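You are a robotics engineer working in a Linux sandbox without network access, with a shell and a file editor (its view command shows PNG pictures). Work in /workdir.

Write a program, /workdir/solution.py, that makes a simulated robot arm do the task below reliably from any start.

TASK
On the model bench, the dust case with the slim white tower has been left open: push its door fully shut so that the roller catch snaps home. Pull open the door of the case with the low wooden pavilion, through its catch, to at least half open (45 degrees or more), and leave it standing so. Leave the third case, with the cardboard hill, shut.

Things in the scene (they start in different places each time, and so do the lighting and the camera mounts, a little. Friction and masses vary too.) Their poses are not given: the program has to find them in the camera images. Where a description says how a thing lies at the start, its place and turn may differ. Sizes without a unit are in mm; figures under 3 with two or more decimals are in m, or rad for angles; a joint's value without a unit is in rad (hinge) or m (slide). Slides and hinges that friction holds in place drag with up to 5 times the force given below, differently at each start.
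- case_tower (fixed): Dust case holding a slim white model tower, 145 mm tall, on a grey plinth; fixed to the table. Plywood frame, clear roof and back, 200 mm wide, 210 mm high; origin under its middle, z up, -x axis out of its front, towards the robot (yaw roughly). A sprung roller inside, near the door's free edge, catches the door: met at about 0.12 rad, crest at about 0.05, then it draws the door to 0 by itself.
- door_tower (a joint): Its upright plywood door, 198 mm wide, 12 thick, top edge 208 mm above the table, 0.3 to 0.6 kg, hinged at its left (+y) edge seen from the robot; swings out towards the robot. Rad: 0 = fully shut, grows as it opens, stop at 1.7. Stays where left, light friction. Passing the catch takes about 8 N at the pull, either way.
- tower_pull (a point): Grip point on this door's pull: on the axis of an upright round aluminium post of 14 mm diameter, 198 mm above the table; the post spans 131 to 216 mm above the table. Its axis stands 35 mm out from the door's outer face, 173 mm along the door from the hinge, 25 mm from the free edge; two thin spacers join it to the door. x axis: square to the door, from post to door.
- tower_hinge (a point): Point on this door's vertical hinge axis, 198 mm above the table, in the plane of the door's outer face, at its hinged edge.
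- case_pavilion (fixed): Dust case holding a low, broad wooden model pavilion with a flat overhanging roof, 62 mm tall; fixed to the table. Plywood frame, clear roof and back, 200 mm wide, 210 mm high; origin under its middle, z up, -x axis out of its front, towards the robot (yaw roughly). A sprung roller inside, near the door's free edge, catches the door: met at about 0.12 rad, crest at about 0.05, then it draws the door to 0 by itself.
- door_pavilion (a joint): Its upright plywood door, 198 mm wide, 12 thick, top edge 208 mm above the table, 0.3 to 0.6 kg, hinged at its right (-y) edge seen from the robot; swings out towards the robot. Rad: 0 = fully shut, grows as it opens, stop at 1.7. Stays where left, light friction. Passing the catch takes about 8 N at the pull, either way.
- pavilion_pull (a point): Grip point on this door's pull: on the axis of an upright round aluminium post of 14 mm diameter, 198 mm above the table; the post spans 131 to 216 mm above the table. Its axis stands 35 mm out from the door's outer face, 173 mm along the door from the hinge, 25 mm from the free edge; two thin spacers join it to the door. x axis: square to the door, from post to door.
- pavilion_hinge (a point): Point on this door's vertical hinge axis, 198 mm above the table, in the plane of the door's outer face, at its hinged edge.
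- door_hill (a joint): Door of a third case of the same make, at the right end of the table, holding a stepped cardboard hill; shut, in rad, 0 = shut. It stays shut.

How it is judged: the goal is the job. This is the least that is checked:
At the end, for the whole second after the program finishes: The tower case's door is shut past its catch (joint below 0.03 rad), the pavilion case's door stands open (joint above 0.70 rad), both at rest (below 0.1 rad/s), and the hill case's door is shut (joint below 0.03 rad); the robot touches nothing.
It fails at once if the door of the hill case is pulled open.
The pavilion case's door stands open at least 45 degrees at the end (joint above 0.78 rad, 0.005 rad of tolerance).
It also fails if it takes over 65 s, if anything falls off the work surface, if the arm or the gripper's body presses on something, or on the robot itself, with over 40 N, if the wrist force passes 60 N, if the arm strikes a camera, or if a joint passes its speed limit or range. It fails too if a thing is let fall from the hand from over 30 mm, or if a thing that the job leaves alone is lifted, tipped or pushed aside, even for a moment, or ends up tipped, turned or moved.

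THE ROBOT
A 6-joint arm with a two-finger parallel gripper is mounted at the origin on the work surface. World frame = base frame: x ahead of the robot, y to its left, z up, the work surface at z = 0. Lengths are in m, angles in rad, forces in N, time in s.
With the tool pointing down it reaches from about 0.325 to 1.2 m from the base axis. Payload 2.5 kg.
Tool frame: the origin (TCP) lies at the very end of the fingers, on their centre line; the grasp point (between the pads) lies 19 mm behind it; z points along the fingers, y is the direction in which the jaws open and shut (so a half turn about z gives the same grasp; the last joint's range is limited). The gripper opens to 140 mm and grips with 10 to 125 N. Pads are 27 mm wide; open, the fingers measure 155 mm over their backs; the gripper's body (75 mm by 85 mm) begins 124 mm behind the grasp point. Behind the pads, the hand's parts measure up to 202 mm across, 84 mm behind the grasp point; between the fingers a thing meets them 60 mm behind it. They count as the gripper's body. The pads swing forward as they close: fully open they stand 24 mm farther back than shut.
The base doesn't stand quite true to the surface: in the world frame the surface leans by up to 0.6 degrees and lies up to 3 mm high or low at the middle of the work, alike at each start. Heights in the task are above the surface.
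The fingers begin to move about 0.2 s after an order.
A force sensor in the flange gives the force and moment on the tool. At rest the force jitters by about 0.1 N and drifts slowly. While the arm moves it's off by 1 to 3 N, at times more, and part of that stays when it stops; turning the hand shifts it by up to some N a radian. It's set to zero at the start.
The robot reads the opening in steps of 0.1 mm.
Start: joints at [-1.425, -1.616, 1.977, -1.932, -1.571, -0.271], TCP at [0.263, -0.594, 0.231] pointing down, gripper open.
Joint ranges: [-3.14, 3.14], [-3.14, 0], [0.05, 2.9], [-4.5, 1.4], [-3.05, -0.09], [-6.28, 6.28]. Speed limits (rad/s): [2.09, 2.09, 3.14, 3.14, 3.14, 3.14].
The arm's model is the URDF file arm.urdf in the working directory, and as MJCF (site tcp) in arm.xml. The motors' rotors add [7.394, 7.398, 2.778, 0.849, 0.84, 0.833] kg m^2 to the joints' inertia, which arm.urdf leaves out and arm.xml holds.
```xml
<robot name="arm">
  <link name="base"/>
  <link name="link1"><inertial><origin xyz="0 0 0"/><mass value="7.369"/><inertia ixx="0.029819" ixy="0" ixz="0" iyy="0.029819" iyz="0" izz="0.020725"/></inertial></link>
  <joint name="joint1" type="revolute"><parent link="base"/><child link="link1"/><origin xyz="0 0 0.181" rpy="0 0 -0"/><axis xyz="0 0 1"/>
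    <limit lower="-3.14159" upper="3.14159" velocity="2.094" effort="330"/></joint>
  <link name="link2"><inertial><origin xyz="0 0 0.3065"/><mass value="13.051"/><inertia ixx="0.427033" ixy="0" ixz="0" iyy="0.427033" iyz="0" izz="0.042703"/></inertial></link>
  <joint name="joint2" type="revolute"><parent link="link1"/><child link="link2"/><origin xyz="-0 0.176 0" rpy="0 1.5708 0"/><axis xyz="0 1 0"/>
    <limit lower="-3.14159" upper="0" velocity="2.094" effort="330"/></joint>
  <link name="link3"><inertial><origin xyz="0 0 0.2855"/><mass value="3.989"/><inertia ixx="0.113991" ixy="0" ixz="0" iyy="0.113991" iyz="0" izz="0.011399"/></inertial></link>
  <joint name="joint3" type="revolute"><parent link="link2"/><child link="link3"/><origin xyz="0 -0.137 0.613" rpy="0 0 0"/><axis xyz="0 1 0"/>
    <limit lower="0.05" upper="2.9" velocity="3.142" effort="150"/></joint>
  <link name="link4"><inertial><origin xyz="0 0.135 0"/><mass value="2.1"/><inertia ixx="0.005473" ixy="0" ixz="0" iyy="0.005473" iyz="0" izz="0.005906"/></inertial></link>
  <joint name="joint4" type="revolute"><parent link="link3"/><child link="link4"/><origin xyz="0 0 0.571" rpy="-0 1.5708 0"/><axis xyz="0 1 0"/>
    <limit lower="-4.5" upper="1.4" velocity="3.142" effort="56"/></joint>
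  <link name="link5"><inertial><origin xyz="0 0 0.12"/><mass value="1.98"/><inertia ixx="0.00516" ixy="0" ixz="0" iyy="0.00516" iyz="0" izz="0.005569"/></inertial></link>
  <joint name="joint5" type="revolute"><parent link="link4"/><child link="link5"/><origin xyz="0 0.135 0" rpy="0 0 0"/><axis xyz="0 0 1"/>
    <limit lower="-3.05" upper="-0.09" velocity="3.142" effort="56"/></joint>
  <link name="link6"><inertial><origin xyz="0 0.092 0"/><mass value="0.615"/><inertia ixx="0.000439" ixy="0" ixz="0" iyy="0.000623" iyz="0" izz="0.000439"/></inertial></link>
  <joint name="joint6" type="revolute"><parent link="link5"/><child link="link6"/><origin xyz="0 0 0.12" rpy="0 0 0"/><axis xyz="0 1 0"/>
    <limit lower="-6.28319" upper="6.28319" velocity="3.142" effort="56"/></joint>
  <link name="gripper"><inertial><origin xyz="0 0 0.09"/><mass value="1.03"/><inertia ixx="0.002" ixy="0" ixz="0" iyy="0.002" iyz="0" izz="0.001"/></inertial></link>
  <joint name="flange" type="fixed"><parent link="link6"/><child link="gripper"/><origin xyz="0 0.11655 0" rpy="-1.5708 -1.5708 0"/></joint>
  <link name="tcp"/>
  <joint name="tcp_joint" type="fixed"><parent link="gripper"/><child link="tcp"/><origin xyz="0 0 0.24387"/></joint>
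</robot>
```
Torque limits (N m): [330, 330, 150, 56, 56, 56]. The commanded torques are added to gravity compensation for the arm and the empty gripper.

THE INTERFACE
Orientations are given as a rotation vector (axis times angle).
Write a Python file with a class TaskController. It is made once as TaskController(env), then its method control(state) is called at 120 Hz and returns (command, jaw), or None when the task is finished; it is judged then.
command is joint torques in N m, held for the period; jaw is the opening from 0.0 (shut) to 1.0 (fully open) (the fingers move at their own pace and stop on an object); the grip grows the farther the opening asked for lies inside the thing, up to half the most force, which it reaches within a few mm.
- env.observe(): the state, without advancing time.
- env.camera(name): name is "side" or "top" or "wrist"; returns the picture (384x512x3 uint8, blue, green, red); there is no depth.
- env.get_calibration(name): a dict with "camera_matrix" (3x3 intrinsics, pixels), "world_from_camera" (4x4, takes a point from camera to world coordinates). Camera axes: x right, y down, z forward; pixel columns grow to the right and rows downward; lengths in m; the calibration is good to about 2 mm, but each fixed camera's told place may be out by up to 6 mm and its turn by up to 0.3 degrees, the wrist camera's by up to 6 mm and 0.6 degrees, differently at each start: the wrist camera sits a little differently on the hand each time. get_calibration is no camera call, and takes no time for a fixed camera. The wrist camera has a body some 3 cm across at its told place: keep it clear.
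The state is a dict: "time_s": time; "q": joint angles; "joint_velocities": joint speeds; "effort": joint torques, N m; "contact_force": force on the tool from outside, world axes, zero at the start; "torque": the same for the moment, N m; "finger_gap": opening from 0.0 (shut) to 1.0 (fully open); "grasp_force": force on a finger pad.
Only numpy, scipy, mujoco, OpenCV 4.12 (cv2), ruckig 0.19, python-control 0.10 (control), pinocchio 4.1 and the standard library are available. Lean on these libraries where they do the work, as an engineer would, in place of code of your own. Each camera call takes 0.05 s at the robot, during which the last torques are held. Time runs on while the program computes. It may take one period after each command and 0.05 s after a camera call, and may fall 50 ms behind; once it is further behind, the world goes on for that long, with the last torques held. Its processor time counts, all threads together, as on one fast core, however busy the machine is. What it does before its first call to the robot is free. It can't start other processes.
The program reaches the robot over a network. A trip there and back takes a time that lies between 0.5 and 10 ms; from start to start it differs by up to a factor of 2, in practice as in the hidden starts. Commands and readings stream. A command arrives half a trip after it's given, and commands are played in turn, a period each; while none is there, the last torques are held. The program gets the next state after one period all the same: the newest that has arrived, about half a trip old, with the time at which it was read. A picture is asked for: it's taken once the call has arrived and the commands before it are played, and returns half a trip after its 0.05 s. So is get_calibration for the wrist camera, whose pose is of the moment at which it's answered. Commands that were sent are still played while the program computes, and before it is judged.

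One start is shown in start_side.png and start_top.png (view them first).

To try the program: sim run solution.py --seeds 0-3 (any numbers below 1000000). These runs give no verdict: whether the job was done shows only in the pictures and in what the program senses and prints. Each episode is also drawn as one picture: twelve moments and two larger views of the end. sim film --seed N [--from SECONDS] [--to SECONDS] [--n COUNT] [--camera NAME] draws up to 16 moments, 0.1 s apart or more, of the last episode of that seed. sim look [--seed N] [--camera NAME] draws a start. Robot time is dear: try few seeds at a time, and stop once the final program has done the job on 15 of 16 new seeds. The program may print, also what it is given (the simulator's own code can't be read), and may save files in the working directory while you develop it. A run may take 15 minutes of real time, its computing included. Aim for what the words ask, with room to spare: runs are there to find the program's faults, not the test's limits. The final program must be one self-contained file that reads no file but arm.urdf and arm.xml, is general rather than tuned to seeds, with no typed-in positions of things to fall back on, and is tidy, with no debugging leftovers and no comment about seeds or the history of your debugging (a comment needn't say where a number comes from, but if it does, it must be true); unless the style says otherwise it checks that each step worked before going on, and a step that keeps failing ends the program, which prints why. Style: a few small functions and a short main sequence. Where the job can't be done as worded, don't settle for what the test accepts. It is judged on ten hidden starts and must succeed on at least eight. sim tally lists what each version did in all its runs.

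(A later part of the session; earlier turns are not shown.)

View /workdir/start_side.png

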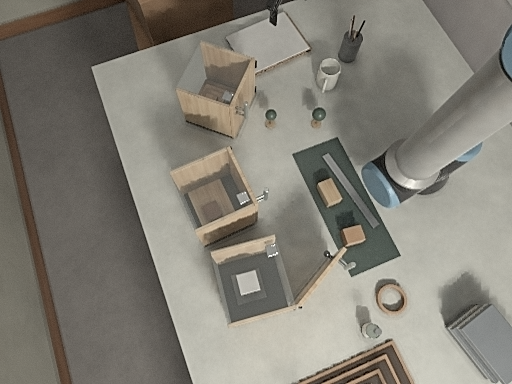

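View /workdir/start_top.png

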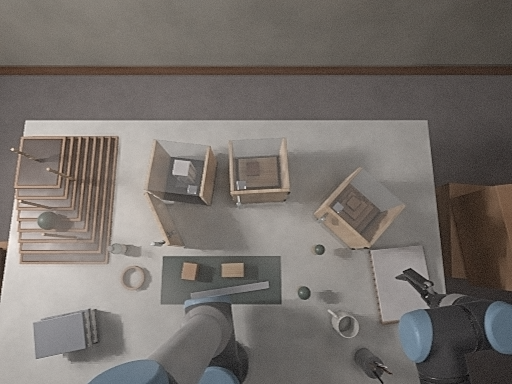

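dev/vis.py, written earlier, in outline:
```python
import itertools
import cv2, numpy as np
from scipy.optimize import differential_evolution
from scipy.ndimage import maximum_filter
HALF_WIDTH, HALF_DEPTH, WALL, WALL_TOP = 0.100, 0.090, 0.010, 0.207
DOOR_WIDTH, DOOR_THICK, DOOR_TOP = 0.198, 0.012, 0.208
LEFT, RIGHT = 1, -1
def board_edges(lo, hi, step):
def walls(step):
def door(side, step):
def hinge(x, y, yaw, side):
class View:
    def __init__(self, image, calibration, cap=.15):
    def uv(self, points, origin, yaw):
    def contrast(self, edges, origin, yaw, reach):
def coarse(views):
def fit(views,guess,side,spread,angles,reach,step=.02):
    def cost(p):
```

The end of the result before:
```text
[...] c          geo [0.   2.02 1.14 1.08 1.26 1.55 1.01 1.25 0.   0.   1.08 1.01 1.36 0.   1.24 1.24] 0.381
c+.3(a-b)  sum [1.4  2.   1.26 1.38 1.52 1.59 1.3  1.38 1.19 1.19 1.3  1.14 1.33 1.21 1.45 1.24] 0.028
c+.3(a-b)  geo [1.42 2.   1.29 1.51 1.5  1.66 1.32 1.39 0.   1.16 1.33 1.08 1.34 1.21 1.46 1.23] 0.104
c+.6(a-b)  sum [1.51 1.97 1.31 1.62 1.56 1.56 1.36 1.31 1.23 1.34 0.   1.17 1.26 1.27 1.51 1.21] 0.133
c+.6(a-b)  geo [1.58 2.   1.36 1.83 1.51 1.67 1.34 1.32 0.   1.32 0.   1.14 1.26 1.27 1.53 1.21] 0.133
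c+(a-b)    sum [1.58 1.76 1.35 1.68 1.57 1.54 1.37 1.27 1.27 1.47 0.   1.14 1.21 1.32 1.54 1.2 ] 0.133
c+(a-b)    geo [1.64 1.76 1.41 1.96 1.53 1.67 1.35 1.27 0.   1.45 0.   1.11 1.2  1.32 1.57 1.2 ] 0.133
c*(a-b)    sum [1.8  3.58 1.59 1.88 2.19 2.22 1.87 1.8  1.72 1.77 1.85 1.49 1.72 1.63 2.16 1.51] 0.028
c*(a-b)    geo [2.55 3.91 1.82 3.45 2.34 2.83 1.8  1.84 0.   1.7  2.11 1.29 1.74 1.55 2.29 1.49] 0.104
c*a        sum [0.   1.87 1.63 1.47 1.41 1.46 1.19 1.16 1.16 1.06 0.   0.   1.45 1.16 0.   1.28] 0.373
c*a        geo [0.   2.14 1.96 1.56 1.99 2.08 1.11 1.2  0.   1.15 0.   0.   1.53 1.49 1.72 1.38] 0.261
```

```bash
cd /workdir; cat > dev/vis2.py <<'E'
from vis import *
class V2(View):
    def __init__(s,image,cal,cap=.12):
        super().__init__(image,cal,cap)
        s.log=np.log(cv2.GaussianBlur(image.astype(np.float32),(0,0),.7)+10)
        s.px=(s.eye[2]-.208)/cal['camera_matrix'][0,0]
    def samp(s,im,P,o,yaw): return cv2.remap(im,*s.uv(P,o,yaw),cv2.INTER_LINEAR)
    def sharp(s,edges,o,yaw,sat=.15):
        top=edges[edges[:,2,2]>0]; p,n=top[:,0],top[:,1]
        d=s.samp(s.log,p-s.px*n,o,yaw)-s.samp(s.log,p+s.px*n,o,yaw)
        b,g,r=d.transpose(2,0,1)
        e=abs(g)+2*np.maximum((r+g)/2-b,0)
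        return (e/(e+sat)*s.samp(s.wood,p-.004*n,o,yaw)).mean(1)
def fit2(views,guess,side,spread,angles,reach,step=.02,wc=1,pop=20,seed=0):
    W,D=walls(step),door(side,step)
    def cost(p):
        x,y,yaw,a=p.reshape(4,-1)
        sc=lambda v,E,o,t:wc*v.contrast(E,o,t,reach)+v.sharp(E,o,t)
        return -sum(2*sc(v,W,x+1j*y,yaw)+sc(v,D,hinge(x,y,yaw,side),yaw-side*a) for v in views)/3/len(views)
    b=[(g-s,g+s) for g,s in zip(guess,spread)]+[angles]
    r=differential_evolution(cost,b,vectorized=True,updating='deferred',polish=False,seed=seed,popsize=pop,maxiter=80,tol=.002,strategy='randtobest1bin')
    return r.x,-r.fun
E
cat > dev/t3.py <<'E'
import pickle,time,sys
sys.path.insert(0,'dev')
from vis2 import *
np.set_printoptions(precision=4,suppress=True,linewidth=200)
ims=[]
for s,i,g,side in [(1,6,(.663,.232,.4),-1),(1,4,(.672,-.142,.2),1),(4,5,(.74,-.13,-.34),-1),(6,5,(.72,-.066,.17),-1),(10,5,(.70,-.15,.05),-1),(0,6,(.674,.22,-.37),1)]:
    P,L=pickle.load(open(f'dev/data/seed{s}.pkl','rb'))
    v=V2(P[i][1],P[i][2])
    for seed in range(3):
        t=time.process_time()
        p,sc=fit2([v],g,side,(.025,.025,.15),(0.2,1.7) if side>0 else (-.1,.1),.003,.01,.5,25,seed);print(s,p,sc,time.process_time()-t)
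    c,n=np.cos(p[2]),np.sin(p[2]);res=.0005
    A=np.array([[c,-n,0,p[0]],[n,c,0,p[1]],[0,0,1,0],[0,0,0,1]])@np.array([[0,-res,.12],[-res,0,.15],[0,0,.208],[0,0,1]])
    im=cv2.warpPerspective(v.image,v.projection@A,(600,640),flags=cv2.INTER_CUBIC|cv2.WARP_INVERSE_MAP)
    f=lambda x,y:(round((.15-y)/res),round((.12-x)/res))
    for x in (.09,-.09,-.103):
        for y in (.1,.09,-.09,-.1): cv2.drawMarker(im,f(x,y),(0,0,255),cv2.MARKER_CROSS,8)
    if side<0: cv2.circle(im,f(-.138,.074),14,(0,255,0))
    ims.append(im)
cv2.imwrite('dev/a.png',np.vstack([np.hstack(ims[i:i+3]) for i in range(0,6,3)]))
out,truth,grid,sh=pickle.load(open('dev/F.pkl','rb'));turns=np.arange(-.7,.71,.1)
np.set_printoptions(precision=2)
for s,F in out.items():
    P,L=pickle.load(open(f'dev/data/seed{s}.pkl','rb'));V=[V2(p[1],p[2]) for p in P[:2]]
    S=sum(maximum_filter((np.maximum(Fv[:,0],0)*np.maximum(Fv[:,1]-Fv[:,2],0)).reshape(sh),(1,2,2)).reshape(sh[0],-1) for Fv in F)
    print(s)
    for k in range(5):
        t,i=np.unravel_index(S.argmax(),S.shape);g=(grid[i].real,grid[i].imag,np.angle(grid[i])+turns[t]);sc=S[t,i];S[:,abs(grid-grid[i])<.2]=-1
        r=[[fit2([v],g,side,(.03,.03,.15),ang,.005,.02,.5)[1] for v in V] for side,ang in ((1,(.2,1.7)),(-1,(0,1e-6)))]
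        print('  ',min(abs(grid[i]-complex(*t)) for t in truth[s])<.05,np.array(g),round(sc,2),np.ravel(r),np.mean(r,1))
E
OMP_NUM_THREADS=1 python3 dev/t3.py
```

View /workdir/dev/a.png

```text
1 [ 0.6638  0.2344  0.3945 -0.0068] 0.8306592757911737 0.06267427800000003
1 [ 0.6638  0.2342  0.3942 -0.008 ] 0.8305184516039761 0.05879825500000008
1 [ 0.6638  0.2342  0.3944 -0.0071] 0.8309659735981004 0.058494025000000005
1 [ 0.6726 -0.144   0.2217  0.458 ] 0.9191315546524302 0.05880585500000002
1 [ 0.6725 -0.1441  0.2221  0.4575] 0.9194095158817791 0.06287334900000008
1 [ 0.6725 -0.144   0.2229  0.458 ] 0.9193694228561754 0.05935949500000004
4 [ 0.7408 -0.1201 -0.3452 -0.019 ] 0.7716845389335386 0.06608248900000002
4 [ 0.7408 -0.1202 -0.3448 -0.0185] 0.7716019021567478 0.07007095399999996
4 [ 0.7407 -0.1201 -0.3463 -0.0222] 0.7716737775392429 0.060640276000000104
6 [ 0.7198 -0.0661  0.1556  0.005 ] 0.9002758128646476 0.054427602000000075
6 [ 0.7198 -0.0661  0.1552  0.0051] 0.9004139660240768 0.06197981900000005
6 [ 0.7199 -0.0662  0.1554  0.0053] 0.9002451630897852 0.05626281300000002
10 [ 0.6981 -0.1359  0.0897 -0.0168] 0.6812982663275703 0.05738362400000008
10 [ 0.6983 -0.1359  0.0889 -0.014 ] 0.6811901453941588 0.06571532000000002
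10 [ 0.6982 -0.1358  0.0889 -0.0144] 0.6813188630437094 0.05560325300000013
0 [ 0.6684  0.2225 -0.34    0.9628] 0.855739382524339 0.075992799
0 [ 0.6684  0.2225 -0.3401  0.9634] 0.855817457040151 0.06629168100000005
0 [ 0.6684  0.2225 -0.3397  0.9633] 0.855836950597309 0.07423067700000008
0
   True [ 0.59 -0.45 -0.35] 0.56 [0.36 0.45 0.48 0.55] [0.4  0.52]
   True [ 0.68  0.22 -0.39] 0.36 [0.55 0.72 0.36 0.56] [0.64 0.46]
   True [ 0.71 -0.22 -0.1 ] 0.3 [0.38 0.37 0.49 0.48] [0.37 0.49]
   False [0.47 0.53 1.55] 0.17 [0.27 0.69 0.26 0.62] [0.48 0.44]
   False [ 0.74  0.49 -0.12] 0.12 [0.12 0.68 0.11 0.59] [0.4  0.35]
1
   True [ 0.62 -0.58 -0.75] 0.69 [0.51 0.61 0.65 0.76] [0.56 0.71]
   True [0.66 0.23 0.34] 0.59 [0.53 0.61 0.7  0.72] [0.57 0.71]
   True [ 0.67 -0.14  0.19] 0.55 [0.76 0.74 0.57 0.59] [0.75 0.58]
   False [ 0.7  -0.35  0.04] 0.15 [0.29 0.26 0.32 0.28] [0.28 0.3 ]
   False [0.53 0.5  1.36] 0.13 [0.32 0.67 0.43 0.72] [0.49 0.58]
2
   True [ 0.69 -0.43 -0.36] 0.77 [0.42 0.54 0.56 0.68] [0.48 0.62]
   True [ 0.67  0.14 -0.29] 0.53 [0.66 0.78 0.43 0.61] [0.72 0.52]
   True [ 0.71 -0.14  0.11] 0.43 [0.46 0.51 0.6  0.63] [0.48 0.62]
   False [ 0.7   0.34 -0.25] 0.27 [0.42 0.65 0.26 0.49] [0.53 0.38]
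   False [0.55 0.5  1.44] 0.2 [0.25 0.58 0.42 0.63] [0.41 0.53]
3
   True [ 0.69 -0.43 -0.36] 0.57 [0.42 0.47 0.52 0.58] [0.44 0.55]
   True [ 0.67 -0.15 -0.12] 0.29 [0.52 0.53 0.39 0.45] [0.53 0.42]
   True [0.61 0.18 0.29] 0.28 [0.39 0.48 0.54 0.63] [0.44 0.58]
   False [0.46 0.52 1.55] 0.15 [0.14 0.6  0.23 0.56] [0.37 0.39]
   False [0.69 0.54 1.26] 0.11 [0.11 0.51 0.04 0.5 ] [0.31 0.27]
4
   True [ 0.61 -0.42  0.1 ] 0.52 [0.43 0.53 0.57 0.69] [0.48 0.63]
   True [ 0.69  0.14 -0.2 ] 0.45 [0.63 0.76 0.39 0.62] [0.7  0.51]
   True [ 0.74 -0.12 -0.36] 0.42 [0.44 0.57 0.62 0.64] [0.51 0.63]
   False [ 0.72  0.34 -0.26] 0.19 [0.38 0.61 0.21 0.47] [0.5  0.34]
   False [0.47 0.52 1.54] 0.18 [0.15 0.66 0.25 0.61] [0.41 0.43]
5
   True [ 0.6  -0.47 -0.56] 0.73 [0.51 0.53 0.61 0.67] [0.52 0.64]
   True [ 0.69 -0.14 -0.  ] 0.41 [0.6  0.61 0.4  0.46] [0.6  0.43]
   True [0.73 0.15 0.  ] 0.39 [0.45 0.53 0.59 0.64] [0.49 0.61]
   False [ 0.73  0.35 -0.05] 0.18 [0.44 0.62 0.2  0.43] [0.53 0.32]
   False [ 0.45 -0.04  0.61] 0.1 [0.28 0.38 0.32 0.34] [0.33 0.33]
6
   True [ 0.71 -0.42 -0.43] 0.57 [0.48 0.41 0.62 0.51] [0.45 0.57]
   True [ 0.68  0.2  -0.11] 0.47 [0.75 0.7  0.51 0.56] [0.73 0.53]
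   True [ 0.72 -0.06  0.22] 0.39 [0.41 0.39 0.64 0.49] [0.4  0.56]
   False [0.44 0.27 1.05] 0.21 [0.48 0.42 0.45 0.41] [0.45 0.43]
   False [ 0.81 -0.24 -0.49] 0.14 [0.33 0.22 0.37 0.21] [0.28 0.29]
7
   True [ 0.64 -0.56 -0.62] 0.62 [0.38 0.48 0.5  0.58] [0.43 0.54]
   True [ 0.7  -0.16 -0.22] 0.39 [0.57 0.6  0.41 0.47] [0.59 0.44]
   True [0.67 0.17 0.45] 0.33 [0.45 0.52 0.6  0.64] [0.49 0.62]
   False [ 0.71 -0.36 -0.17] 0.18 [0.24 0.27 0.22 0.26] [0.25 0.24]
   False [0.47 0.53 1.55] 0.13 [0.29 0.68 0.3  0.61] [0.48 0.45]
8
   True [ 0.56 -0.51 -0.64] 0.55 [0.41 0.44 0.49 0.55] [0.42 0.52]
   True [ 0.75 -0.1  -0.13] 0.33 [0.31 0.42 0.46 0.52] [0.37 0.49]
   True [ 0.68  0.15 -0.28] 0.33 [0.49 0.73 0.29 0.58] [0.61 0.43]
   False [0.48 0.29 0.64] 0.19 [0.37 0.49 0.38 0.41] [0.43 0.4 ]
   False [ 0.68 -0.35 -0.68] 0.17 [0.25 0.25 0.27 0.26] [0.25 0.26]
9
   True [ 0.66 -0.41 -0.56] 0.45 [0.35 0.44 0.48 0.56] [0.4  0.52]
   True [ 0.73 -0.14  0.01] 0.25 [0.44 0.54 0.39 0.47] [0.49 0.43]
   True [0.7  0.16 0.32] 0.25 [0.31 0.54 0.43 0.65] [0.42 0.54]
   False [0.68 0.51 1.34] 0.14 [0.16 0.43 0.22 0.42] [0.29 0.32]
   False [0.45 0.54 0.58] 0.09 [0.19 0.52 0.22 0.52] [0.36 0.37]
10
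   True [ 0.64 -0.43 -0.69] 0.44 [0.34 0.43 0.44 0.53] [0.39 0.49]
   True [0.75 0.11 0.15] 0.24 [0.45 0.55 0.28 0.42] [0.5  0.35]
   True [ 0.7  -0.13  0.12] 0.22 [0.31 0.41 0.43 0.5 ] [0.36 0.47]
   False [0.73 0.31 0.1 ] 0.12 [0.3  0.53 0.14 0.39] [0.42 0.27]
   False [0.47 0.52 1.54] 0.11 [0.14 0.56 0.26 0.55] [0.35 0.41]
11
   True [ 0.64 -0.55 -0.61] 0.5 [0.38 0.47 0.49 0.59] [0.42 0.54]
   True [ 0.67 -0.22 -0.12] 0.34 [0.32 0.4  0.47 0.54] [0.36 0.5 ]
   True [ 0.68  0.17 -0.26] 0.32 [0.54 0.7  0.31 0.55] [0.62 0.43]
   False [0.53 0.5  1.36] 0.22 [0.32 0.59 0.41 0.63] [0.46 0.52]
   False [ 0.71  0.37 -0.22] 0.18 [0.37 0.57 0.21 0.45] [0.47 0.33]
12
   True [ 0.59 -0.42 -0.32] 0.65 [0.45 0.54 0.57 0.68] [0.5  0.63]
   True [ 0.58  0.17 -0.21] 0.44 [0.42 0.51 0.58 0.68] [0.46 0.63]
   True [ 0.69 -0.2  -0.28] 0.36 [0.57 0.6  0.48 0.51] [0.58 0.5 ]
   False [ 0.61  0.37 -0.15] 0.21 [0.62 0.68 0.55 0.55] [0.65 0.55]
   False [ 0.5  -0.05  0.5 ] 0.17 [0.45 0.4  0.46 0.38] [0.43 0.42]
13
   True [ 0.58 -0.4  -0.5 ] 0.74 [0.45 0.49 0.6  0.63] [0.47 0.62]
   True [ 0.75  0.08 -0.09] 0.34 [0.47 0.51 0.63 0.61] [0.49 0.62]
   True [ 0.7  -0.14 -0.3 ] 0.31 [0.61 0.56 0.47 0.43] [0.59 0.45]
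   False [ 0.49 -0.58 -0.47] 0.19 [0.48 0.24 0.26 0.25] [0.36 0.25]
   False [ 0.41  0.02 -0.05] 0.16 [0.29 0.24 0.33 0.26] [0.26 0.29]
14
   True [ 0.73 -0.41 -0.41] 0.65 [0.42 0.46 0.55 0.61] [0.44 0.58]
   True [ 0.74 -0.05  0.43] 0.29 [0.62 0.6  0.42 0.45] [0.61 0.44]
   True [0.71 0.25 0.44] 0.28 [0.42 0.48 0.57 0.55] [0.45 0.56]
   False [ 0.66 -0.6  -0.24] 0.13 [0.29 0.18 0.25 0.18] [0.24 0.22]
   False [0.7  0.5  1.32] 0.13 [0.21 0.48 0.19 0.5 ] [0.35 0.34]
15
   True [ 0.62 -0.52 -0.7 ] 0.73 [0.48 0.49 0.6  0.64] [0.49 0.62]
   True [ 0.72 -0.18  0.26] 0.42 [0.48 0.43 0.63 0.57] [0.45 0.6 ]
   True [ 0.72  0.1  -0.46] 0.32 [0.63 0.66 0.39 0.44] [0.64 0.42]
   False [0.56 0.3  0.09] 0.21 [0.36 0.55 0.3  0.46] [0.46 0.38]
   False [ 0.77 -0.38 -0.86] 0.18 [0.34 0.36 0.34 0.32] [0.35 0.33]
```

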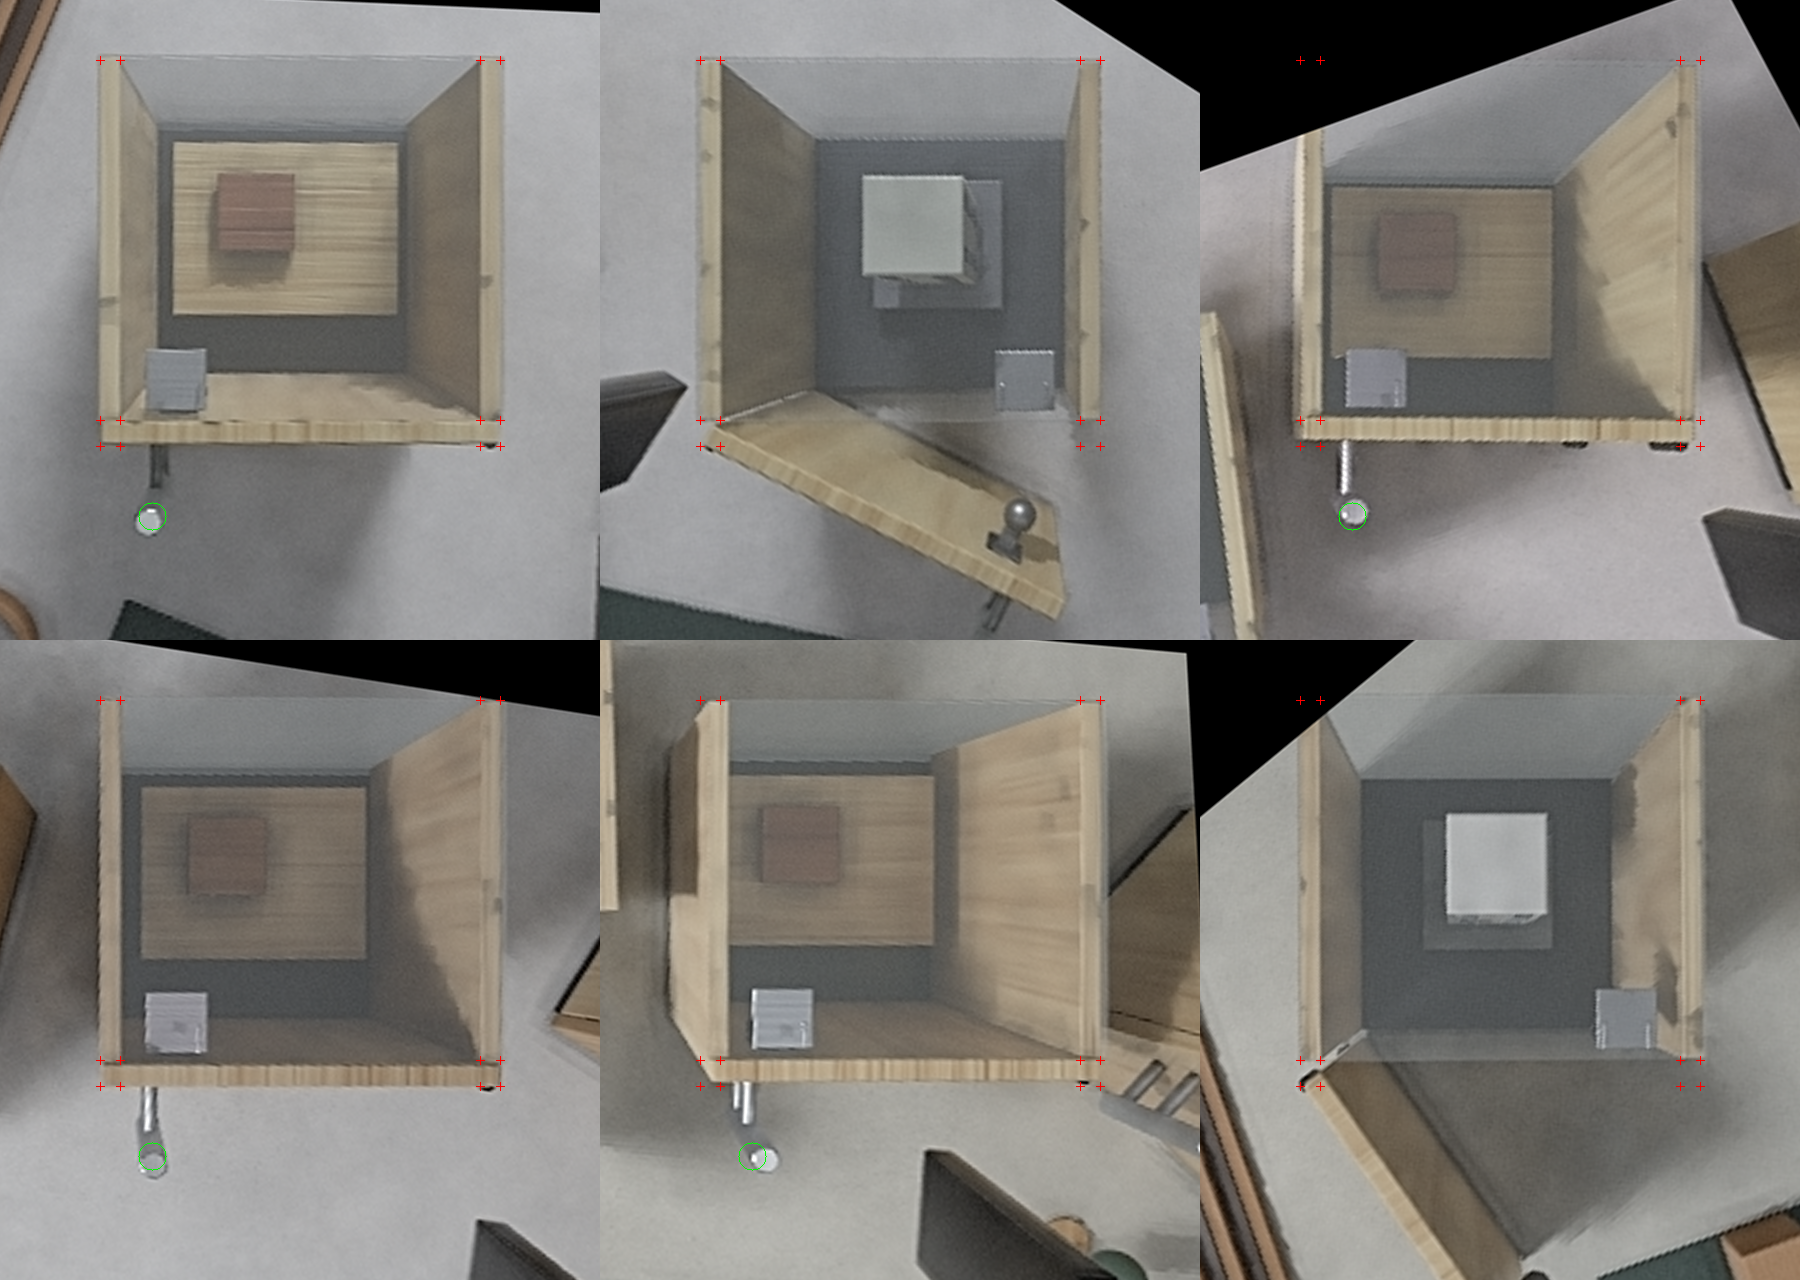

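```bash
cd /workdir; cat > dev/t.py <<'E'
import pickle,sys
sys.path.insert(0,'dev')
from vis2 import *
pav={0:(.71,-.22,-.1),1:(.66,.23,.4),2:(.715,-.163,.118),3:(.607,.18,.28),4:(.74,-.13,-.34),5:(.73,.147,0),6:(.72,-.066,.16),7:(.677,.177,.45),8:(.753,-.115,-.09),9:(.7,.16,.32),10:(.7,-.14,.1),11:(.673,-.237,-.12),12:(.579,.171,-.257),13:(.747,.085,-.18),14:(.716,.249,.44),15:(.717,-.186,.22)}
ims=[]
for s,g in pav.items():
    P,L=pickle.load(open(f'dev/data/seed{s}.pkl','rb'));v=V2(*P[1][1:3])
    p,_=fit2([v],g,-1,(.03,.03,.15),(0,1e-6),.005,.02,.5)
    im=cv2.resize(v.image,None,fx=2,fy=2);h=np.array([hinge(*p[:3],-1)])
    for a in np.arange(0,1.3,.02):
        u,w=v.uv(np.array([[0,.198,.02]]),h,np.array([p[2]+a]))
        cv2.circle(im,(int(u[0,0]*2+1),int(w[0,0]*2+1)),1,(0,0,255) if a<.95 else (255,0,0),-1)
    ims.append(im[280:620,200:740])
cv2.imwrite('dev/a.png',np.vstack([np.hstack(ims[i:i+4]) for i in range(0,16,4)]))
E
python3 dev/t.py
```

View /workdir/dev/a.png

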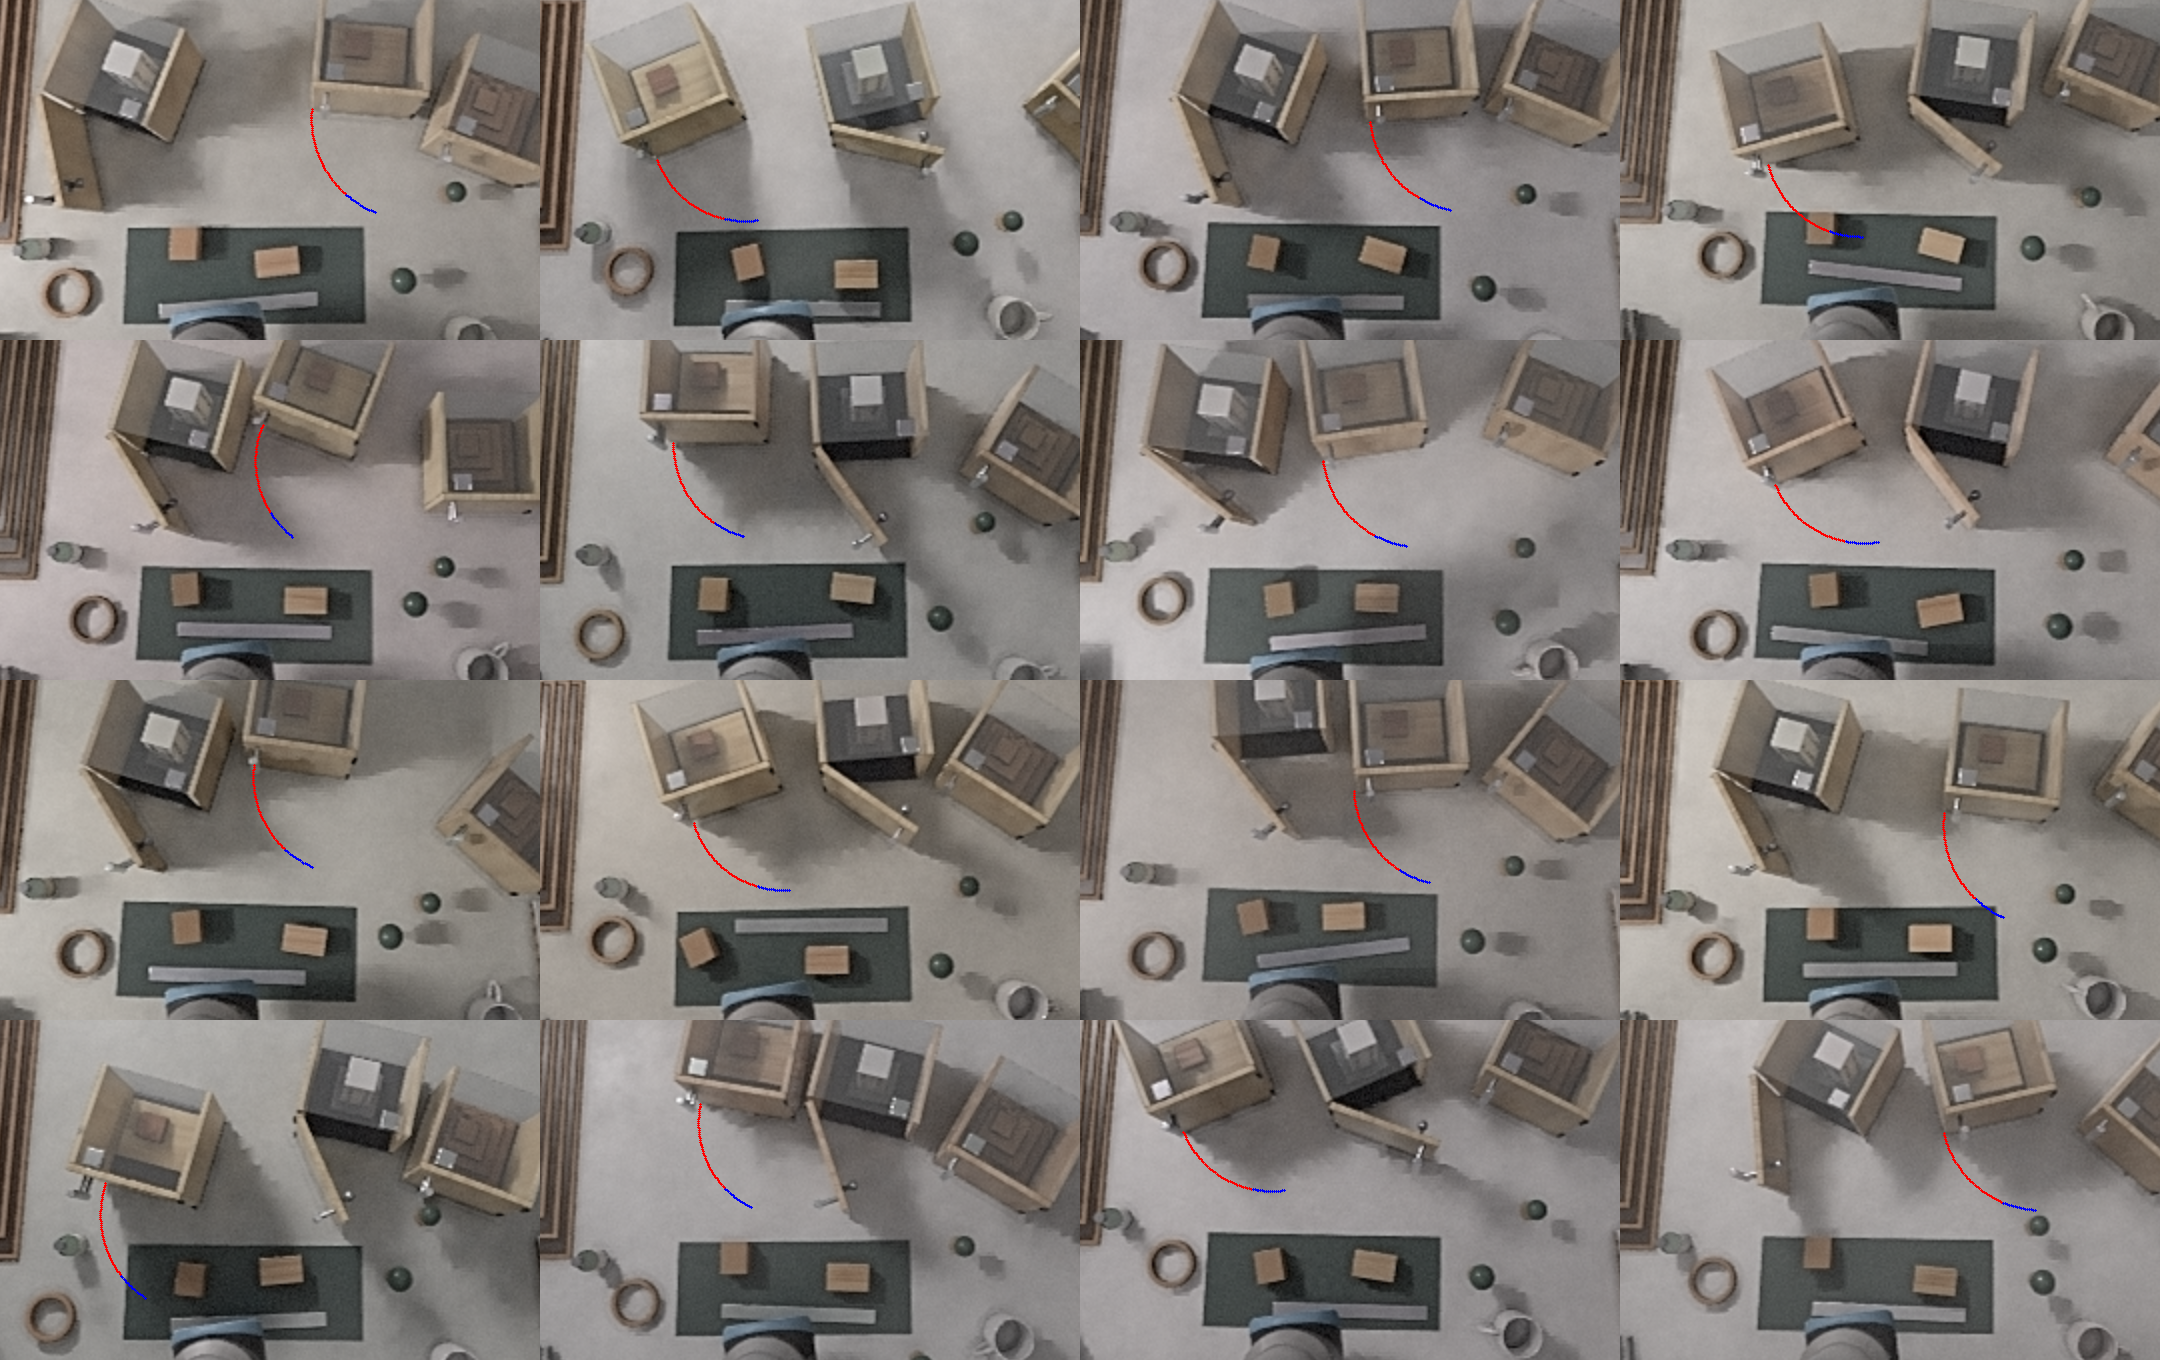

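```bash
cd /workdir; cat > solution.py <<'E'
"""Push the tower case's door shut, then pull the pavilion case's door open.

The fixed cameras find the three cases. For each of the two doors the wrist camera measures
case and door from above, the hand grips the pull and carries it round the hinge, and the
wrist camera checks the result.

Points on the table are complex numbers x + iy. A hand pose is (x, y, z, yaw), pointing down.
"""
import itertools
from collections import namedtuple

import cv2
import mujoco
import numpy as np
from ruckig import InputParameter, Ruckig, Trajectory
from scipy.ndimage import maximum_filter
from scipy.optimize import differential_evolution
from scipy.spatial.transform import Rotation

# Shape of a case (m). Its frame: origin under its middle, -x out of its front.
HALF_WIDTH, HALF_DEPTH, WALL_THICK, FLOOR, WALL_TOP = 0.100, 0.090, 0.010, 0.010, 0.207
DOOR_WIDTH, DOOR_THICK, DOOR_TOP, DOOR_GAP = 0.198, 0.012, 0.208, 0.001
PULL_OUT, PULL_ALONG, PULL_HEIGHT, PULL_DIAMETER = 0.035, 0.173, 0.198, 0.014
CATCH_ZONE = 0.15  # rad: below this the door is moved slowly

# Hand (m, N).
JAW_SPAN, APPROACH_GAP = 0.140, 0.038
GRIP_Z, CLEAR_Z, LOOK_Z = PULL_HEIGHT - 0.019, 0.26, 0.455
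FREE_FORCE, DOOR_FORCE = 12.0, 32.0  # a move is given up beyond this change of force

DT = 1 / 120
STIFFNESS, DAMPING = 324.0, 30.0  # per unit of inertia; soft enough to give way to a hinge
ATTEMPTS = 3

# side: +1 if hinged on the left, -1 on the right. goal: angle to drive the door to; shutting
# aims past the stop, so that the arm's give presses the door home. done: angles that will do.
Job = namedtuple("Job", "name side goal done")
SHUT_TOWER = Job("tower", +1, -0.05, (-np.inf, 0.03))
OPEN_PAVILION = Job("pavilion", -1, 0.95, (0.85, np.inf))

# angle: of the door. lift: how much higher than expected the case appears to a camera.
Case = namedtuple("Case", "x y yaw angle lift", defaults=(0.0, 0.0))


class StepFailed(Exception):
    pass


# ---------------------------------------------------------------- geometry

def board_edges(corner, opposite, step):
    """Points on a board's top and upright edges: rows of (point, the two faces' normals)."""
    low, size, axes = np.minimum(corner, opposite), abs(np.subtract(corner, opposite)), np.eye(3)
    rows = []
    for along, a, b in ((0, 1, 2), (1, 0, 2), (2, 0, 1)):
        count = max(2, round(size[along] / (2 * step if along == 2 else step)))
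        shares = (np.arange(count) + 0.5) / count - 0.5
        for share, sign_a, sign_b in itertools.product(shares, (-1, 1), (1,) if b == 2 else (-1, 1)):
            na, nb = sign_a * axes[a], sign_b * axes[b]
            rows.append([low + size * (share * axes[along] + (1 + na + nb) / 2), na, nb])
    return np.array(rows)


def wall_edges(step):
    return np.vstack([board_edges((-HALF_DEPTH, side * HALF_WIDTH, FLOOR),
                                  (HALF_DEPTH, side * (HALF_WIDTH - WALL_THICK), WALL_TOP), step)
                      for side in (-1, 1)])


def case_frame(case):
    """A frame is (origin, yaw, lift); each may be an array, to try many frames at once."""
    return case.x + 1j * case.y, case.yaw, case.lift


def door_frame(case, side):
    """Origin on the hinge, x axis square into the door."""
    origin, yaw, lift = case_frame(case)
    hinge = complex(-HALF_DEPTH - DOOR_GAP - DOOR_THICK, side * DOOR_WIDTH / 2)
    return origin + hinge * np.exp(1j * yaw), yaw - side * case.angle, lift


def pull_pose(case, side, z=GRIP_Z):
    """Hand pose at the pull, with the jaws opening along the door."""
    hinge, yaw, _ = door_frame(case, side)
    post = hinge + complex(-PULL_OUT, -side * PULL_ALONG) * np.exp(1j * yaw)
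    return np.array([post.real, post.imag, z, yaw])


# ---------------------------------------------------------------- vision

class View:
    """One picture, and scores for how well it shows plywood boards at given frames."""

    def __init__(self, image, calibration):
        pose, intrinsics = calibration["world_from_camera"], calibration["camera_matrix"]
        self.eye = pose[:3, 3]
        self.projection = intrinsics @ np.linalg.inv(pose)[:3]
        self.pixel = (self.eye[2] - DOOR_TOP) / intrinsics[0, 0]
        image = cv2.GaussianBlur(image.astype(np.float32), (0, 0), 0.75)
        self.log_colour = np.log(image + 10)
        # Plywood is yellower than the table, which is the bright, grey part of the picture.
        colours = image[::4, ::4].reshape(-1, 3)
        level = colours.mean(1)
        is_table = (level > np.median(level)) & (np.ptp(colours, axis=1) < 0.2 * level)
        blue, green, red = cv2.split(image / np.median(colours[is_table], axis=0))
        yellow = (red + green) / 2
        self.wood = np.clip((yellow - blue) / (yellow + 0.1) / 0.13, 0, 1)

    def sample(self, image, points, frame):
        """Image values at points given in each frame: one row per frame."""
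        origin, yaw, lift = np.broadcast_arrays(*map(np.atleast_1d, frame))
        placed = np.tile(np.eye(4), (len(yaw), 1, 1))
        placed[:, 0, 0] = placed[:, 1, 1] = np.cos(yaw)
        placed[:, 1, 0], placed[:, 0, 1] = np.sin(yaw), -np.sin(yaw)
        placed[:, :3, 3] = np.c_[origin.real, origin.imag, lift]
        rows = np.float32(self.projection @ placed).transpose(1, 0, 2)
        u, v, w = rows @ np.float32(np.c_[points, np.ones(len(points))].T)
        return cv2.remap(image, u / w, v / w, cv2.INTER_LINEAR, borderMode=cv2.BORDER_REPLICATE)

    def wood_at(self, points, frame):
        return self.sample(self.wood, points, frame).mean(1)

    def outline_score(self, edges, frame, reach):
        """Wood just inside the boards' silhouette, less wood just outside it."""
        points, na, nb = edges.transpose(1, 0, 2)
        offset = (complex(*self.eye[:2]) - frame[0]) * np.exp(-1j * frame[1])
        eye = np.c_[offset.real, offset.imag, np.full(len(offset), self.eye[2])]
        facing_a, facing_b = (eye @ n.T > (points * n).sum(1) for n in (na, nb))
        on_outline = facing_a != facing_b
        inside, outside = (self.sample(self.wood, points + r * (na + nb), frame) for r in (-reach, reach))
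        return ((inside - outside) * on_outline).sum(1) / on_outline.sum(1)

    def rim_score(self, edges, frame):
        """Sharp steps of brightness or colour along the boards' top edges."""
        points, outward, _ = edges[edges[:, 2, 2] > 0].transpose(1, 0, 2)
        inside, outside = (self.sample(self.log_colour, points + r * outward, frame)
                           for r in (-self.pixel, self.pixel))
        blue, green, red = (inside - outside).transpose(2, 0, 1)
        step = abs(green) + 2 * np.maximum((red + green) / 2 - blue, 0)
        return (step / (step + 0.15) * self.sample(self.wood, points - 0.004 * outward, frame)).mean(1)


def find_cases(views):
    """The three best places on the bench for two plywood walls with a clear back between them."""
    grid = np.arange(0.40, 0.95, 0.01)[:, None] + 1j * np.arange(-0.75, 0.42, 0.01)
    places = grid.ravel()
    yaws = np.angle(places) + np.arange(-0.7, 0.71, 0.1)[:, None]
    edges = wall_edges(0.04)
    faces = np.array(list(itertools.product((-0.07, -0.025, 0.025, 0.075), (-0.095, 0.095), (0.04, 0.12, 0.2))))
    back = np.array([(0.085, y, 0.205) for y in np.linspace(-0.05, 0.05, 5)])

    def match(view, frame):
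        filled = view.wood_at(faces, frame) - view.wood_at(back, frame)
        score = view.outline_score(edges, frame, 0.006).clip(0) * filled.clip(0)
        return maximum_filter(score.reshape(grid.shape), 2).ravel()  # allows for calibration error

    scores = np.array([sum(match(view, (places, yaw, 0)) for view in views) for yaw in yaws])
    cases = []
    for _ in range(3):
        turn, best = np.unravel_index(scores.argmax(), scores.shape)
        if scores[turn, best] < 0.1:
            raise StepFailed(f"only {len(cases)} of the three cases can be seen")
        cases.append(Case(places[best].real, places[best].imag, yaws[turn, best]))
        scores[:, abs(places - places[best]) < 0.22] = 0
    return cases


def tell_apart(views, cases):
    """(tower, pavilion). The hill is at the right end; of the others only the pavilion is wooden."""
    def wood_inside(case):
        roof = np.array(list(itertools.product((0.0, 0.02, 0.04), (-0.03, 0.0, 0.03), (0.06,))))
        return np.mean([view.wood_at(roof, case_frame(case)) for view in views])

    tower, pavilion = sorted(sorted(cases, key=lambda case: case.y)[1:], key=wood_inside)
    if wood_inside(pavilion) - wood_inside(tower) < 0.15:
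        raise StepFailed("the tower and the pavilion cannot be told apart")
    return tower, pavilion


def fit_case(view, guess, side):
    """The case's pose and its door's angle, from a close view."""
    walls = wall_edges(0.01)
    door = board_edges((0, 0, FLOOR), (DOOR_THICK, -side * DOOR_WIDTH, DOOR_TOP), 0.01)

    def score(edges, frame):
        return view.rim_score(edges, frame) + 0.5 * view.outline_score(edges, frame, 0.003)

    def cost(values):
        case = Case(*values)
        return -(2 * score(walls, case_frame(case)) + score(door, door_frame(case, side))) / 3

    bounds = [(value - span, value + span) for value, span in zip(guess, (0.045, 0.045, 0.2))]
    fits = [differential_evolution(cost, bounds + [angles, (-0.015, 0.015)], strategy="randtobest1bin",
                                   popsize=20, maxiter=100, tol=0.002, polish=False,
                                   vectorized=True, updating="deferred", rng=0)
            for angles in ((-0.05, 0.3), (0.2, 0.9), (0.8, 1.7))]
    best = min(fits, key=lambda fit: fit.fun)
    if -best.fun < 0.5:
        raise StepFailed("the wrist camera does not show the case clearly")
    return Case(*best.x)


# ---------------------------------------------------------------- arm

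def profile(start, goal, speed):
    """Jerk-limited straight way from rest to rest: one point per control period."""
    request, way = InputParameter(len(start)), Trajectory(len(start))
    request.current_position, request.target_position = list(start), list(goal)
    request.max_velocity, request.max_acceleration, request.max_jerk = (
        [factor * limit for limit in speed] for factor in (1, 3, 20))
    Ruckig(len(start)).calculate(request, way)
    return [np.array(way.at_time(min(t, way.duration))[0]) for t in np.arange(0, way.duration + 3 * DT, DT)]


class Arm:
    """Servo for hand and jaws. Its motions are generators that yield (torques, jaw)."""

    def __init__(self, state):
        self.model = mujoco.MjModel.from_xml_path("arm.xml")
        self.data = mujoco.MjData(self.model)
        self.state, self.jaw, self.goal = state, 1.0, np.zeros(4)
        self.relax()

    def kinematics(self, q):
        self.data.qpos[:] = q
        mujoco.mj_fwdPosition(self.model, self.data)
        return self.data.site_xpos[0].copy(), self.data.site_xmat[0].reshape(3, 3).copy()

    def joints_for(self, pose, q):
        wanted = Rotation.from_euler("xz", (np.pi, pose[3])).as_matrix()
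        jacobian = np.zeros((6, 6))
        for _ in range(3):
            position, axes = self.kinematics(q)
            mujoco.mj_jacSite(self.model, self.data, jacobian[:3], jacobian[3:], 0)
            turn = cv2.Rodrigues(wanted @ axes.T)[0].ravel()
            q = q + np.linalg.solve(jacobian, np.r_[pose[:3] - position, turn])
        return q

    def relax(self):
        """Take the hand's present place as its goal, so that it stops pressing."""
        position, axes = self.kinematics(self.state["q"])
        yaw = np.unwrap([self.goal[3], np.arctan2(axes[1, 0], axes[0, 0])])[1]
        self.goal = np.r_[position, yaw]
        self.q, self.speed = self.joints_for(self.goal, self.state["q"]), np.zeros(6)

    def servo(self, pose):
        q = self.joints_for(pose, self.q)
        speed = (q - self.q) / DT
        acceleration = ((speed - self.speed) / DT + STIFFNESS * (q - self.state["q"])
                        + DAMPING * (speed - self.state["joint_velocities"]))
        self.goal, self.q, self.speed = pose, q, speed
        torques = np.zeros(6)
        mujoco.mj_mulM(self.model, self.data, torques, acceleration)
        return torques, self.jaw

    def follow(self, poses, force_limit):
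        before = np.array(self.state["contact_force"])
        for pose in poses:
            force = np.linalg.norm(self.state["contact_force"] - before)
            if force > force_limit:
                self.relax()
                raise StepFailed(f"the hand met {force:.0f} N at {np.round(self.goal[:3], 3)}")
            yield self.servo(pose)

    def move(self, pose, speed=0.4):
        yield from self.follow(profile(self.goal, pose, (speed, speed, speed, 1.7)), FREE_FORCE)

    def move_z(self, z, speed=0.4):
        yield from self.move(np.r_[self.goal[:2], z, self.goal[3]], speed)

    def hold(self, seconds):
        for _ in range(round(seconds / DT)):
            yield self.servo(self.goal)

    def rest(self):
        """Settle, and leave no torque standing while the program looks and computes."""
        yield from self.hold(0.25)
        yield np.zeros(6), self.jaw

    def gap(self):
        return self.state["finger_gap"] * JAW_SPAN

    def set_gap(self, gap):
        self.jaw = gap / JAW_SPAN
        for _ in range(20):
            if abs(self.gap() - gap) < 0.003:
                return
            yield from self.hold(0.1)
        raise StepFailed(f"the jaws stay at {self.gap() * 1000:.0f} mm")


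# ---------------------------------------------------------------- task

class TaskController:
    def __init__(self, env):
        self.env = env
        self.arm = Arm(env.observe())
        position, axes = self.arm.kinematics(self.arm.state["q"])
        mount = axes.T @ (env.get_calibration("wrist")["world_from_camera"][:3, 3] - position)
        self.camera_offset = complex(mount[0], -mount[1])
        self.commands = self.main()

    def control(self, state):
        self.arm.state = state
        return next(self.commands, None)

    def main(self):
        try:
            tower, pavilion = self.survey()
            yield from self.arm.move_z(LOOK_Z)
            yield from self.work_door(SHUT_TOWER, tower)
            yield from self.work_door(OPEN_PAVILION, pavilion)
        except StepFailed as reason:
            print(f"Stopped: {reason}")
            yield from self.arm.rest()

    def view(self, camera):
        return View(self.env.camera(camera), self.env.get_calibration(camera))

    def survey(self):
        for _ in range(ATTEMPTS):
            try:
                views = [self.view("side"), self.view("top")]
                return tell_apart(views, find_cases(views))
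            except StepFailed as reason:
                trouble = reason
        raise trouble

    def work_door(self, job, case):
        """Look, and move the door, until a look shows it where the job wants it."""
        for tries_left in range(ATTEMPTS, -1, -1):
            try:
                case = yield from self.measure(case, job.side)
                if job.done[0] < case.angle < job.done[1]:
                    print(f"The {job.name} door stands at {case.angle:.3f} rad.")
                    return
                if not tries_left:
                    raise StepFailed(f"it still stands at {case.angle:.2f} rad")
                yield from self.move_door(job, case)
            except StepFailed as reason:
                print(f"Trouble with the {job.name} door: {reason}")
        raise StepFailed(f"the {job.name} door failed {ATTEMPTS} tries")

    def measure(self, case, side):
        """Mean of two looks, half a turn apart, in which the camera's mounting error cancels."""
        arm, fits = self.arm, []
        spot = complex(case.x, case.y) - 0.06 * np.exp(1j * case.yaw)
        arm.jaw = 1.0
        for yaw in sorted(case.yaw + np.array([-1, 1]) * np.pi / 2, key=lambda a: abs(a - arm.goal[3])):
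            hand = spot - self.camera_offset * np.exp(1j * yaw)
            yield from arm.move([hand.real, hand.imag, LOOK_Z, yaw])
            yield from arm.rest()
            fits.append(fit_case(self.view("wrist"), case, side))
        if np.any(np.ptp(fits, axis=0)[:4] > (0.025, 0.025, 0.04, 0.05)):
            raise StepFailed("two looks at the case disagree")
        return Case(*np.mean(fits, axis=0))

    def move_door(self, job, case):
        arm = self.arm
        arm.jaw = APPROACH_GAP / JAW_SPAN
        yield from arm.move(pull_pose(case, job.side, CLEAR_Z))
        try:
            yield from self.grip()
            yield from self.swing(job, case)
        except StepFailed:
            yield from self.let_go()
            raise
        yield from self.let_go()

    def grip(self):
        yield from self.arm.set_gap(APPROACH_GAP)
        yield from self.arm.move_z(GRIP_Z, 0.08)
        self.arm.jaw = 0.0
        yield from self.arm.hold(0.8)
        self.check_grip()

    def check_grip(self):
        if abs(self.arm.gap() - PULL_DIAMETER) > 0.004 or self.arm.state["grasp_force"] < 10:
            raise StepFailed(f"the pull is not in the jaws (gap {self.arm.gap() * 1000:.1f} mm)")

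    def swing(self, job, case):
        """Carry the pull round the hinge, slowly through the catch."""
        edge = np.clip(CATCH_ZONE, *sorted((case.angle, job.goal)))
        angles = [angle for start, stop in ((case.angle, edge), (edge, job.goal))
                  for angle, in profile([start], [stop], [0.15 if min(start, stop) < CATCH_ZONE else 0.5])]
        yield from self.arm.follow((pull_pose(case._replace(angle=a), job.side) for a in angles), DOOR_FORCE)
        yield from self.arm.hold(0.2)
        self.check_grip()

    def let_go(self):
        self.arm.relax()
        yield from self.arm.hold(0.3)
        yield from self.arm.set_gap(APPROACH_GAP)
        yield from self.arm.move_z(CLEAR_Z, 0.15)
E
cat > dev/mk.sh <<'E'
#!/bin/bash
# solution.py plus logging
cd /workdir; cat solution.py dev/logtail.py > dev/logged.py
E
chmod +x dev/mk.sh; cat > dev/logtail.py <<'E'

import pickle, time
np.set_printoptions(precision=4,suppress=True,linewidth=160)
_fit=fit_case
FITS=[]
def fit_case(view,guess,side):
    c=_fit(view,guess,side); print('fit',np.array(c),'pull',pull_pose(c,side)[:2]); FITS.append((np.array(c),side)); return c
_TC=TaskController
class TaskController(_TC):
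    def __init__(s,env):
        s.log=[];s.pics=[];super().__init__(env)
    def view(s,c):
        im,cal=s.env.camera(c),s.env.get_calibration(c); s.pics.append((c,im,cal,s.arm.state['q'])); return View(im,cal)
    def check_grip(s):
        a=s.arm;p,R=a.kinematics(a.state['q'])
        print('t',round(a.state['time_s'],1),'gap',round(a.gap()*1e3,1),'grip',round(a.state['grasp_force']),'F tool',R.T@a.state['contact_force'],'dev mm',R.T@(p-a.goal[:3])*1e3)
        super().check_grip()
    def control(s,st):
        r=super().control(st)
        s.log.append(np.r_[st['time_s'],st['q'],s.arm.q,s.arm.goal,st['contact_force'],st['finger_gap'],st['grasp_force'],st['torque']])
        if r is None: pickle.dump((s.pics,np.array(s.log),FITS),open(f'/workdir/dev/data/r{time.time_ns()}.pkl','wb'))
        return r
E
cat > dev/t.py <<'E'
import pickle,sys,time
sys.path.insert(0,'.')
from solution import *
np.set_printoptions(precision=3,suppress=True,linewidth=200)
for s in range(16):
    P,L=pickle.load(open(f'dev/data/seed{s}.pkl','rb'));V=[View(*p[1:3]) for p in P[:2]]
    t=time.process_time();C=find_cases(V);T,Pv=tell_apart(V,C)
    roof = np.array(list(itertools.product((0.0, 0.02, 0.04), (-0.03, 0.0, 0.03), (0.06,))))
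    print(s,np.array(T[:3]),np.array(Pv[:3]),np.array([[v.wood_at(roof,case_frame(c))[0] for v in V] for c in (T,Pv)]).ravel(),round(time.process_time()-t,2))
for s,i,g,side in [(1,6,(.663,.232,.4),-1),(1,4,(.672,-.142,.2),1),(4,5,(.74,-.13,-.34),-1),(6,5,(.72,-.066,.17),-1),(10,5,(.70,-.15,.05),-1),(0,6,(.674,.22,-.37),1)]:
    P,L=pickle.load(open(f'dev/data/seed{s}.pkl','rb'));t=time.process_time()
    print(np.array(fit_case(View(*P[i][1:3]),g,side)),time.process_time()-t)
E
OMP_NUM_THREADS=1 python3 dev/t.py
```

```text
0 [ 0.68   0.22  -0.387] [ 0.71 -0.22 -0.1 ] [0.    0.214 0.749 0.651] 0.25
1 [ 0.67  -0.14   0.194] [0.66  0.23  0.335] [0.059 0.099 0.998 0.994] 0.25
2 [ 0.67   0.14  -0.294] [ 0.71  -0.14   0.105] [0.03  0.173 0.945 0.82 ] 0.25
3 [ 0.67 -0.15 -0.12] [0.61  0.18  0.287] [0.162 0.    0.481 0.514] 0.26
4 [ 0.69  0.14 -0.2 ] [ 0.74  -0.12  -0.361] [0.029 0.179 0.748 0.865] 0.26
5 [ 0.69 -0.14 -0.  ] [0.73  0.15  0.003] [0.013 0.    0.733 0.719] 0.26
6 [ 0.68   0.2   -0.114] [ 0.72  -0.06   0.217] [0.033 0.011 0.749 0.567] 0.25
7 [ 0.7   -0.16  -0.225] [0.67  0.17  0.448] [0.015 0.    0.651 0.663] 0.25
8 [ 0.68   0.15  -0.283] [ 0.75  -0.1   -0.133] [0.001 0.112 0.46  0.536] 0.26
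9 [ 0.74  -0.14   0.013] [0.7   0.16  0.325] [0.027 0.    0.7   0.663] 0.25
10 [0.75  0.11  0.146] [ 0.7   -0.13   0.116] [0.    0.03  0.578 0.595] 0.25
11 [ 0.68   0.17  -0.255] [ 0.67  -0.22  -0.117] [0.005 0.095 0.674 0.67 ] 0.25
12 [ 0.69  -0.2   -0.282] [ 0.58   0.18  -0.199] [0.178 0.008 0.904 0.871] 0.24
13 [ 0.7   -0.14  -0.297] [ 0.75   0.08  -0.094] [0.12  0.029 0.758 0.745] 0.25
14 [ 0.74  -0.05   0.433] [0.71  0.25  0.439] [0.005 0.002 0.845 0.766] 0.26
15 [ 0.72   0.1   -0.462] [ 0.72  -0.18   0.255] [0.    0.099 0.983 0.887] 0.25
[ 0.664  0.234  0.395 -0.006  0.002] 0.23363206999999964
[ 0.672 -0.144  0.224  0.46  -0.   ] 0.21951670899999964
[ 0.741 -0.122 -0.351 -0.011 -0.006] 0.2302655170000003
[ 0.72  -0.066  0.155  0.004  0.001] 0.2111875620000001
[ 0.699 -0.141  0.087  0.008 -0.009] 0.2522754239999996
[ 0.669  0.223 -0.336  0.965  0.002] 0.2411837349999999
```

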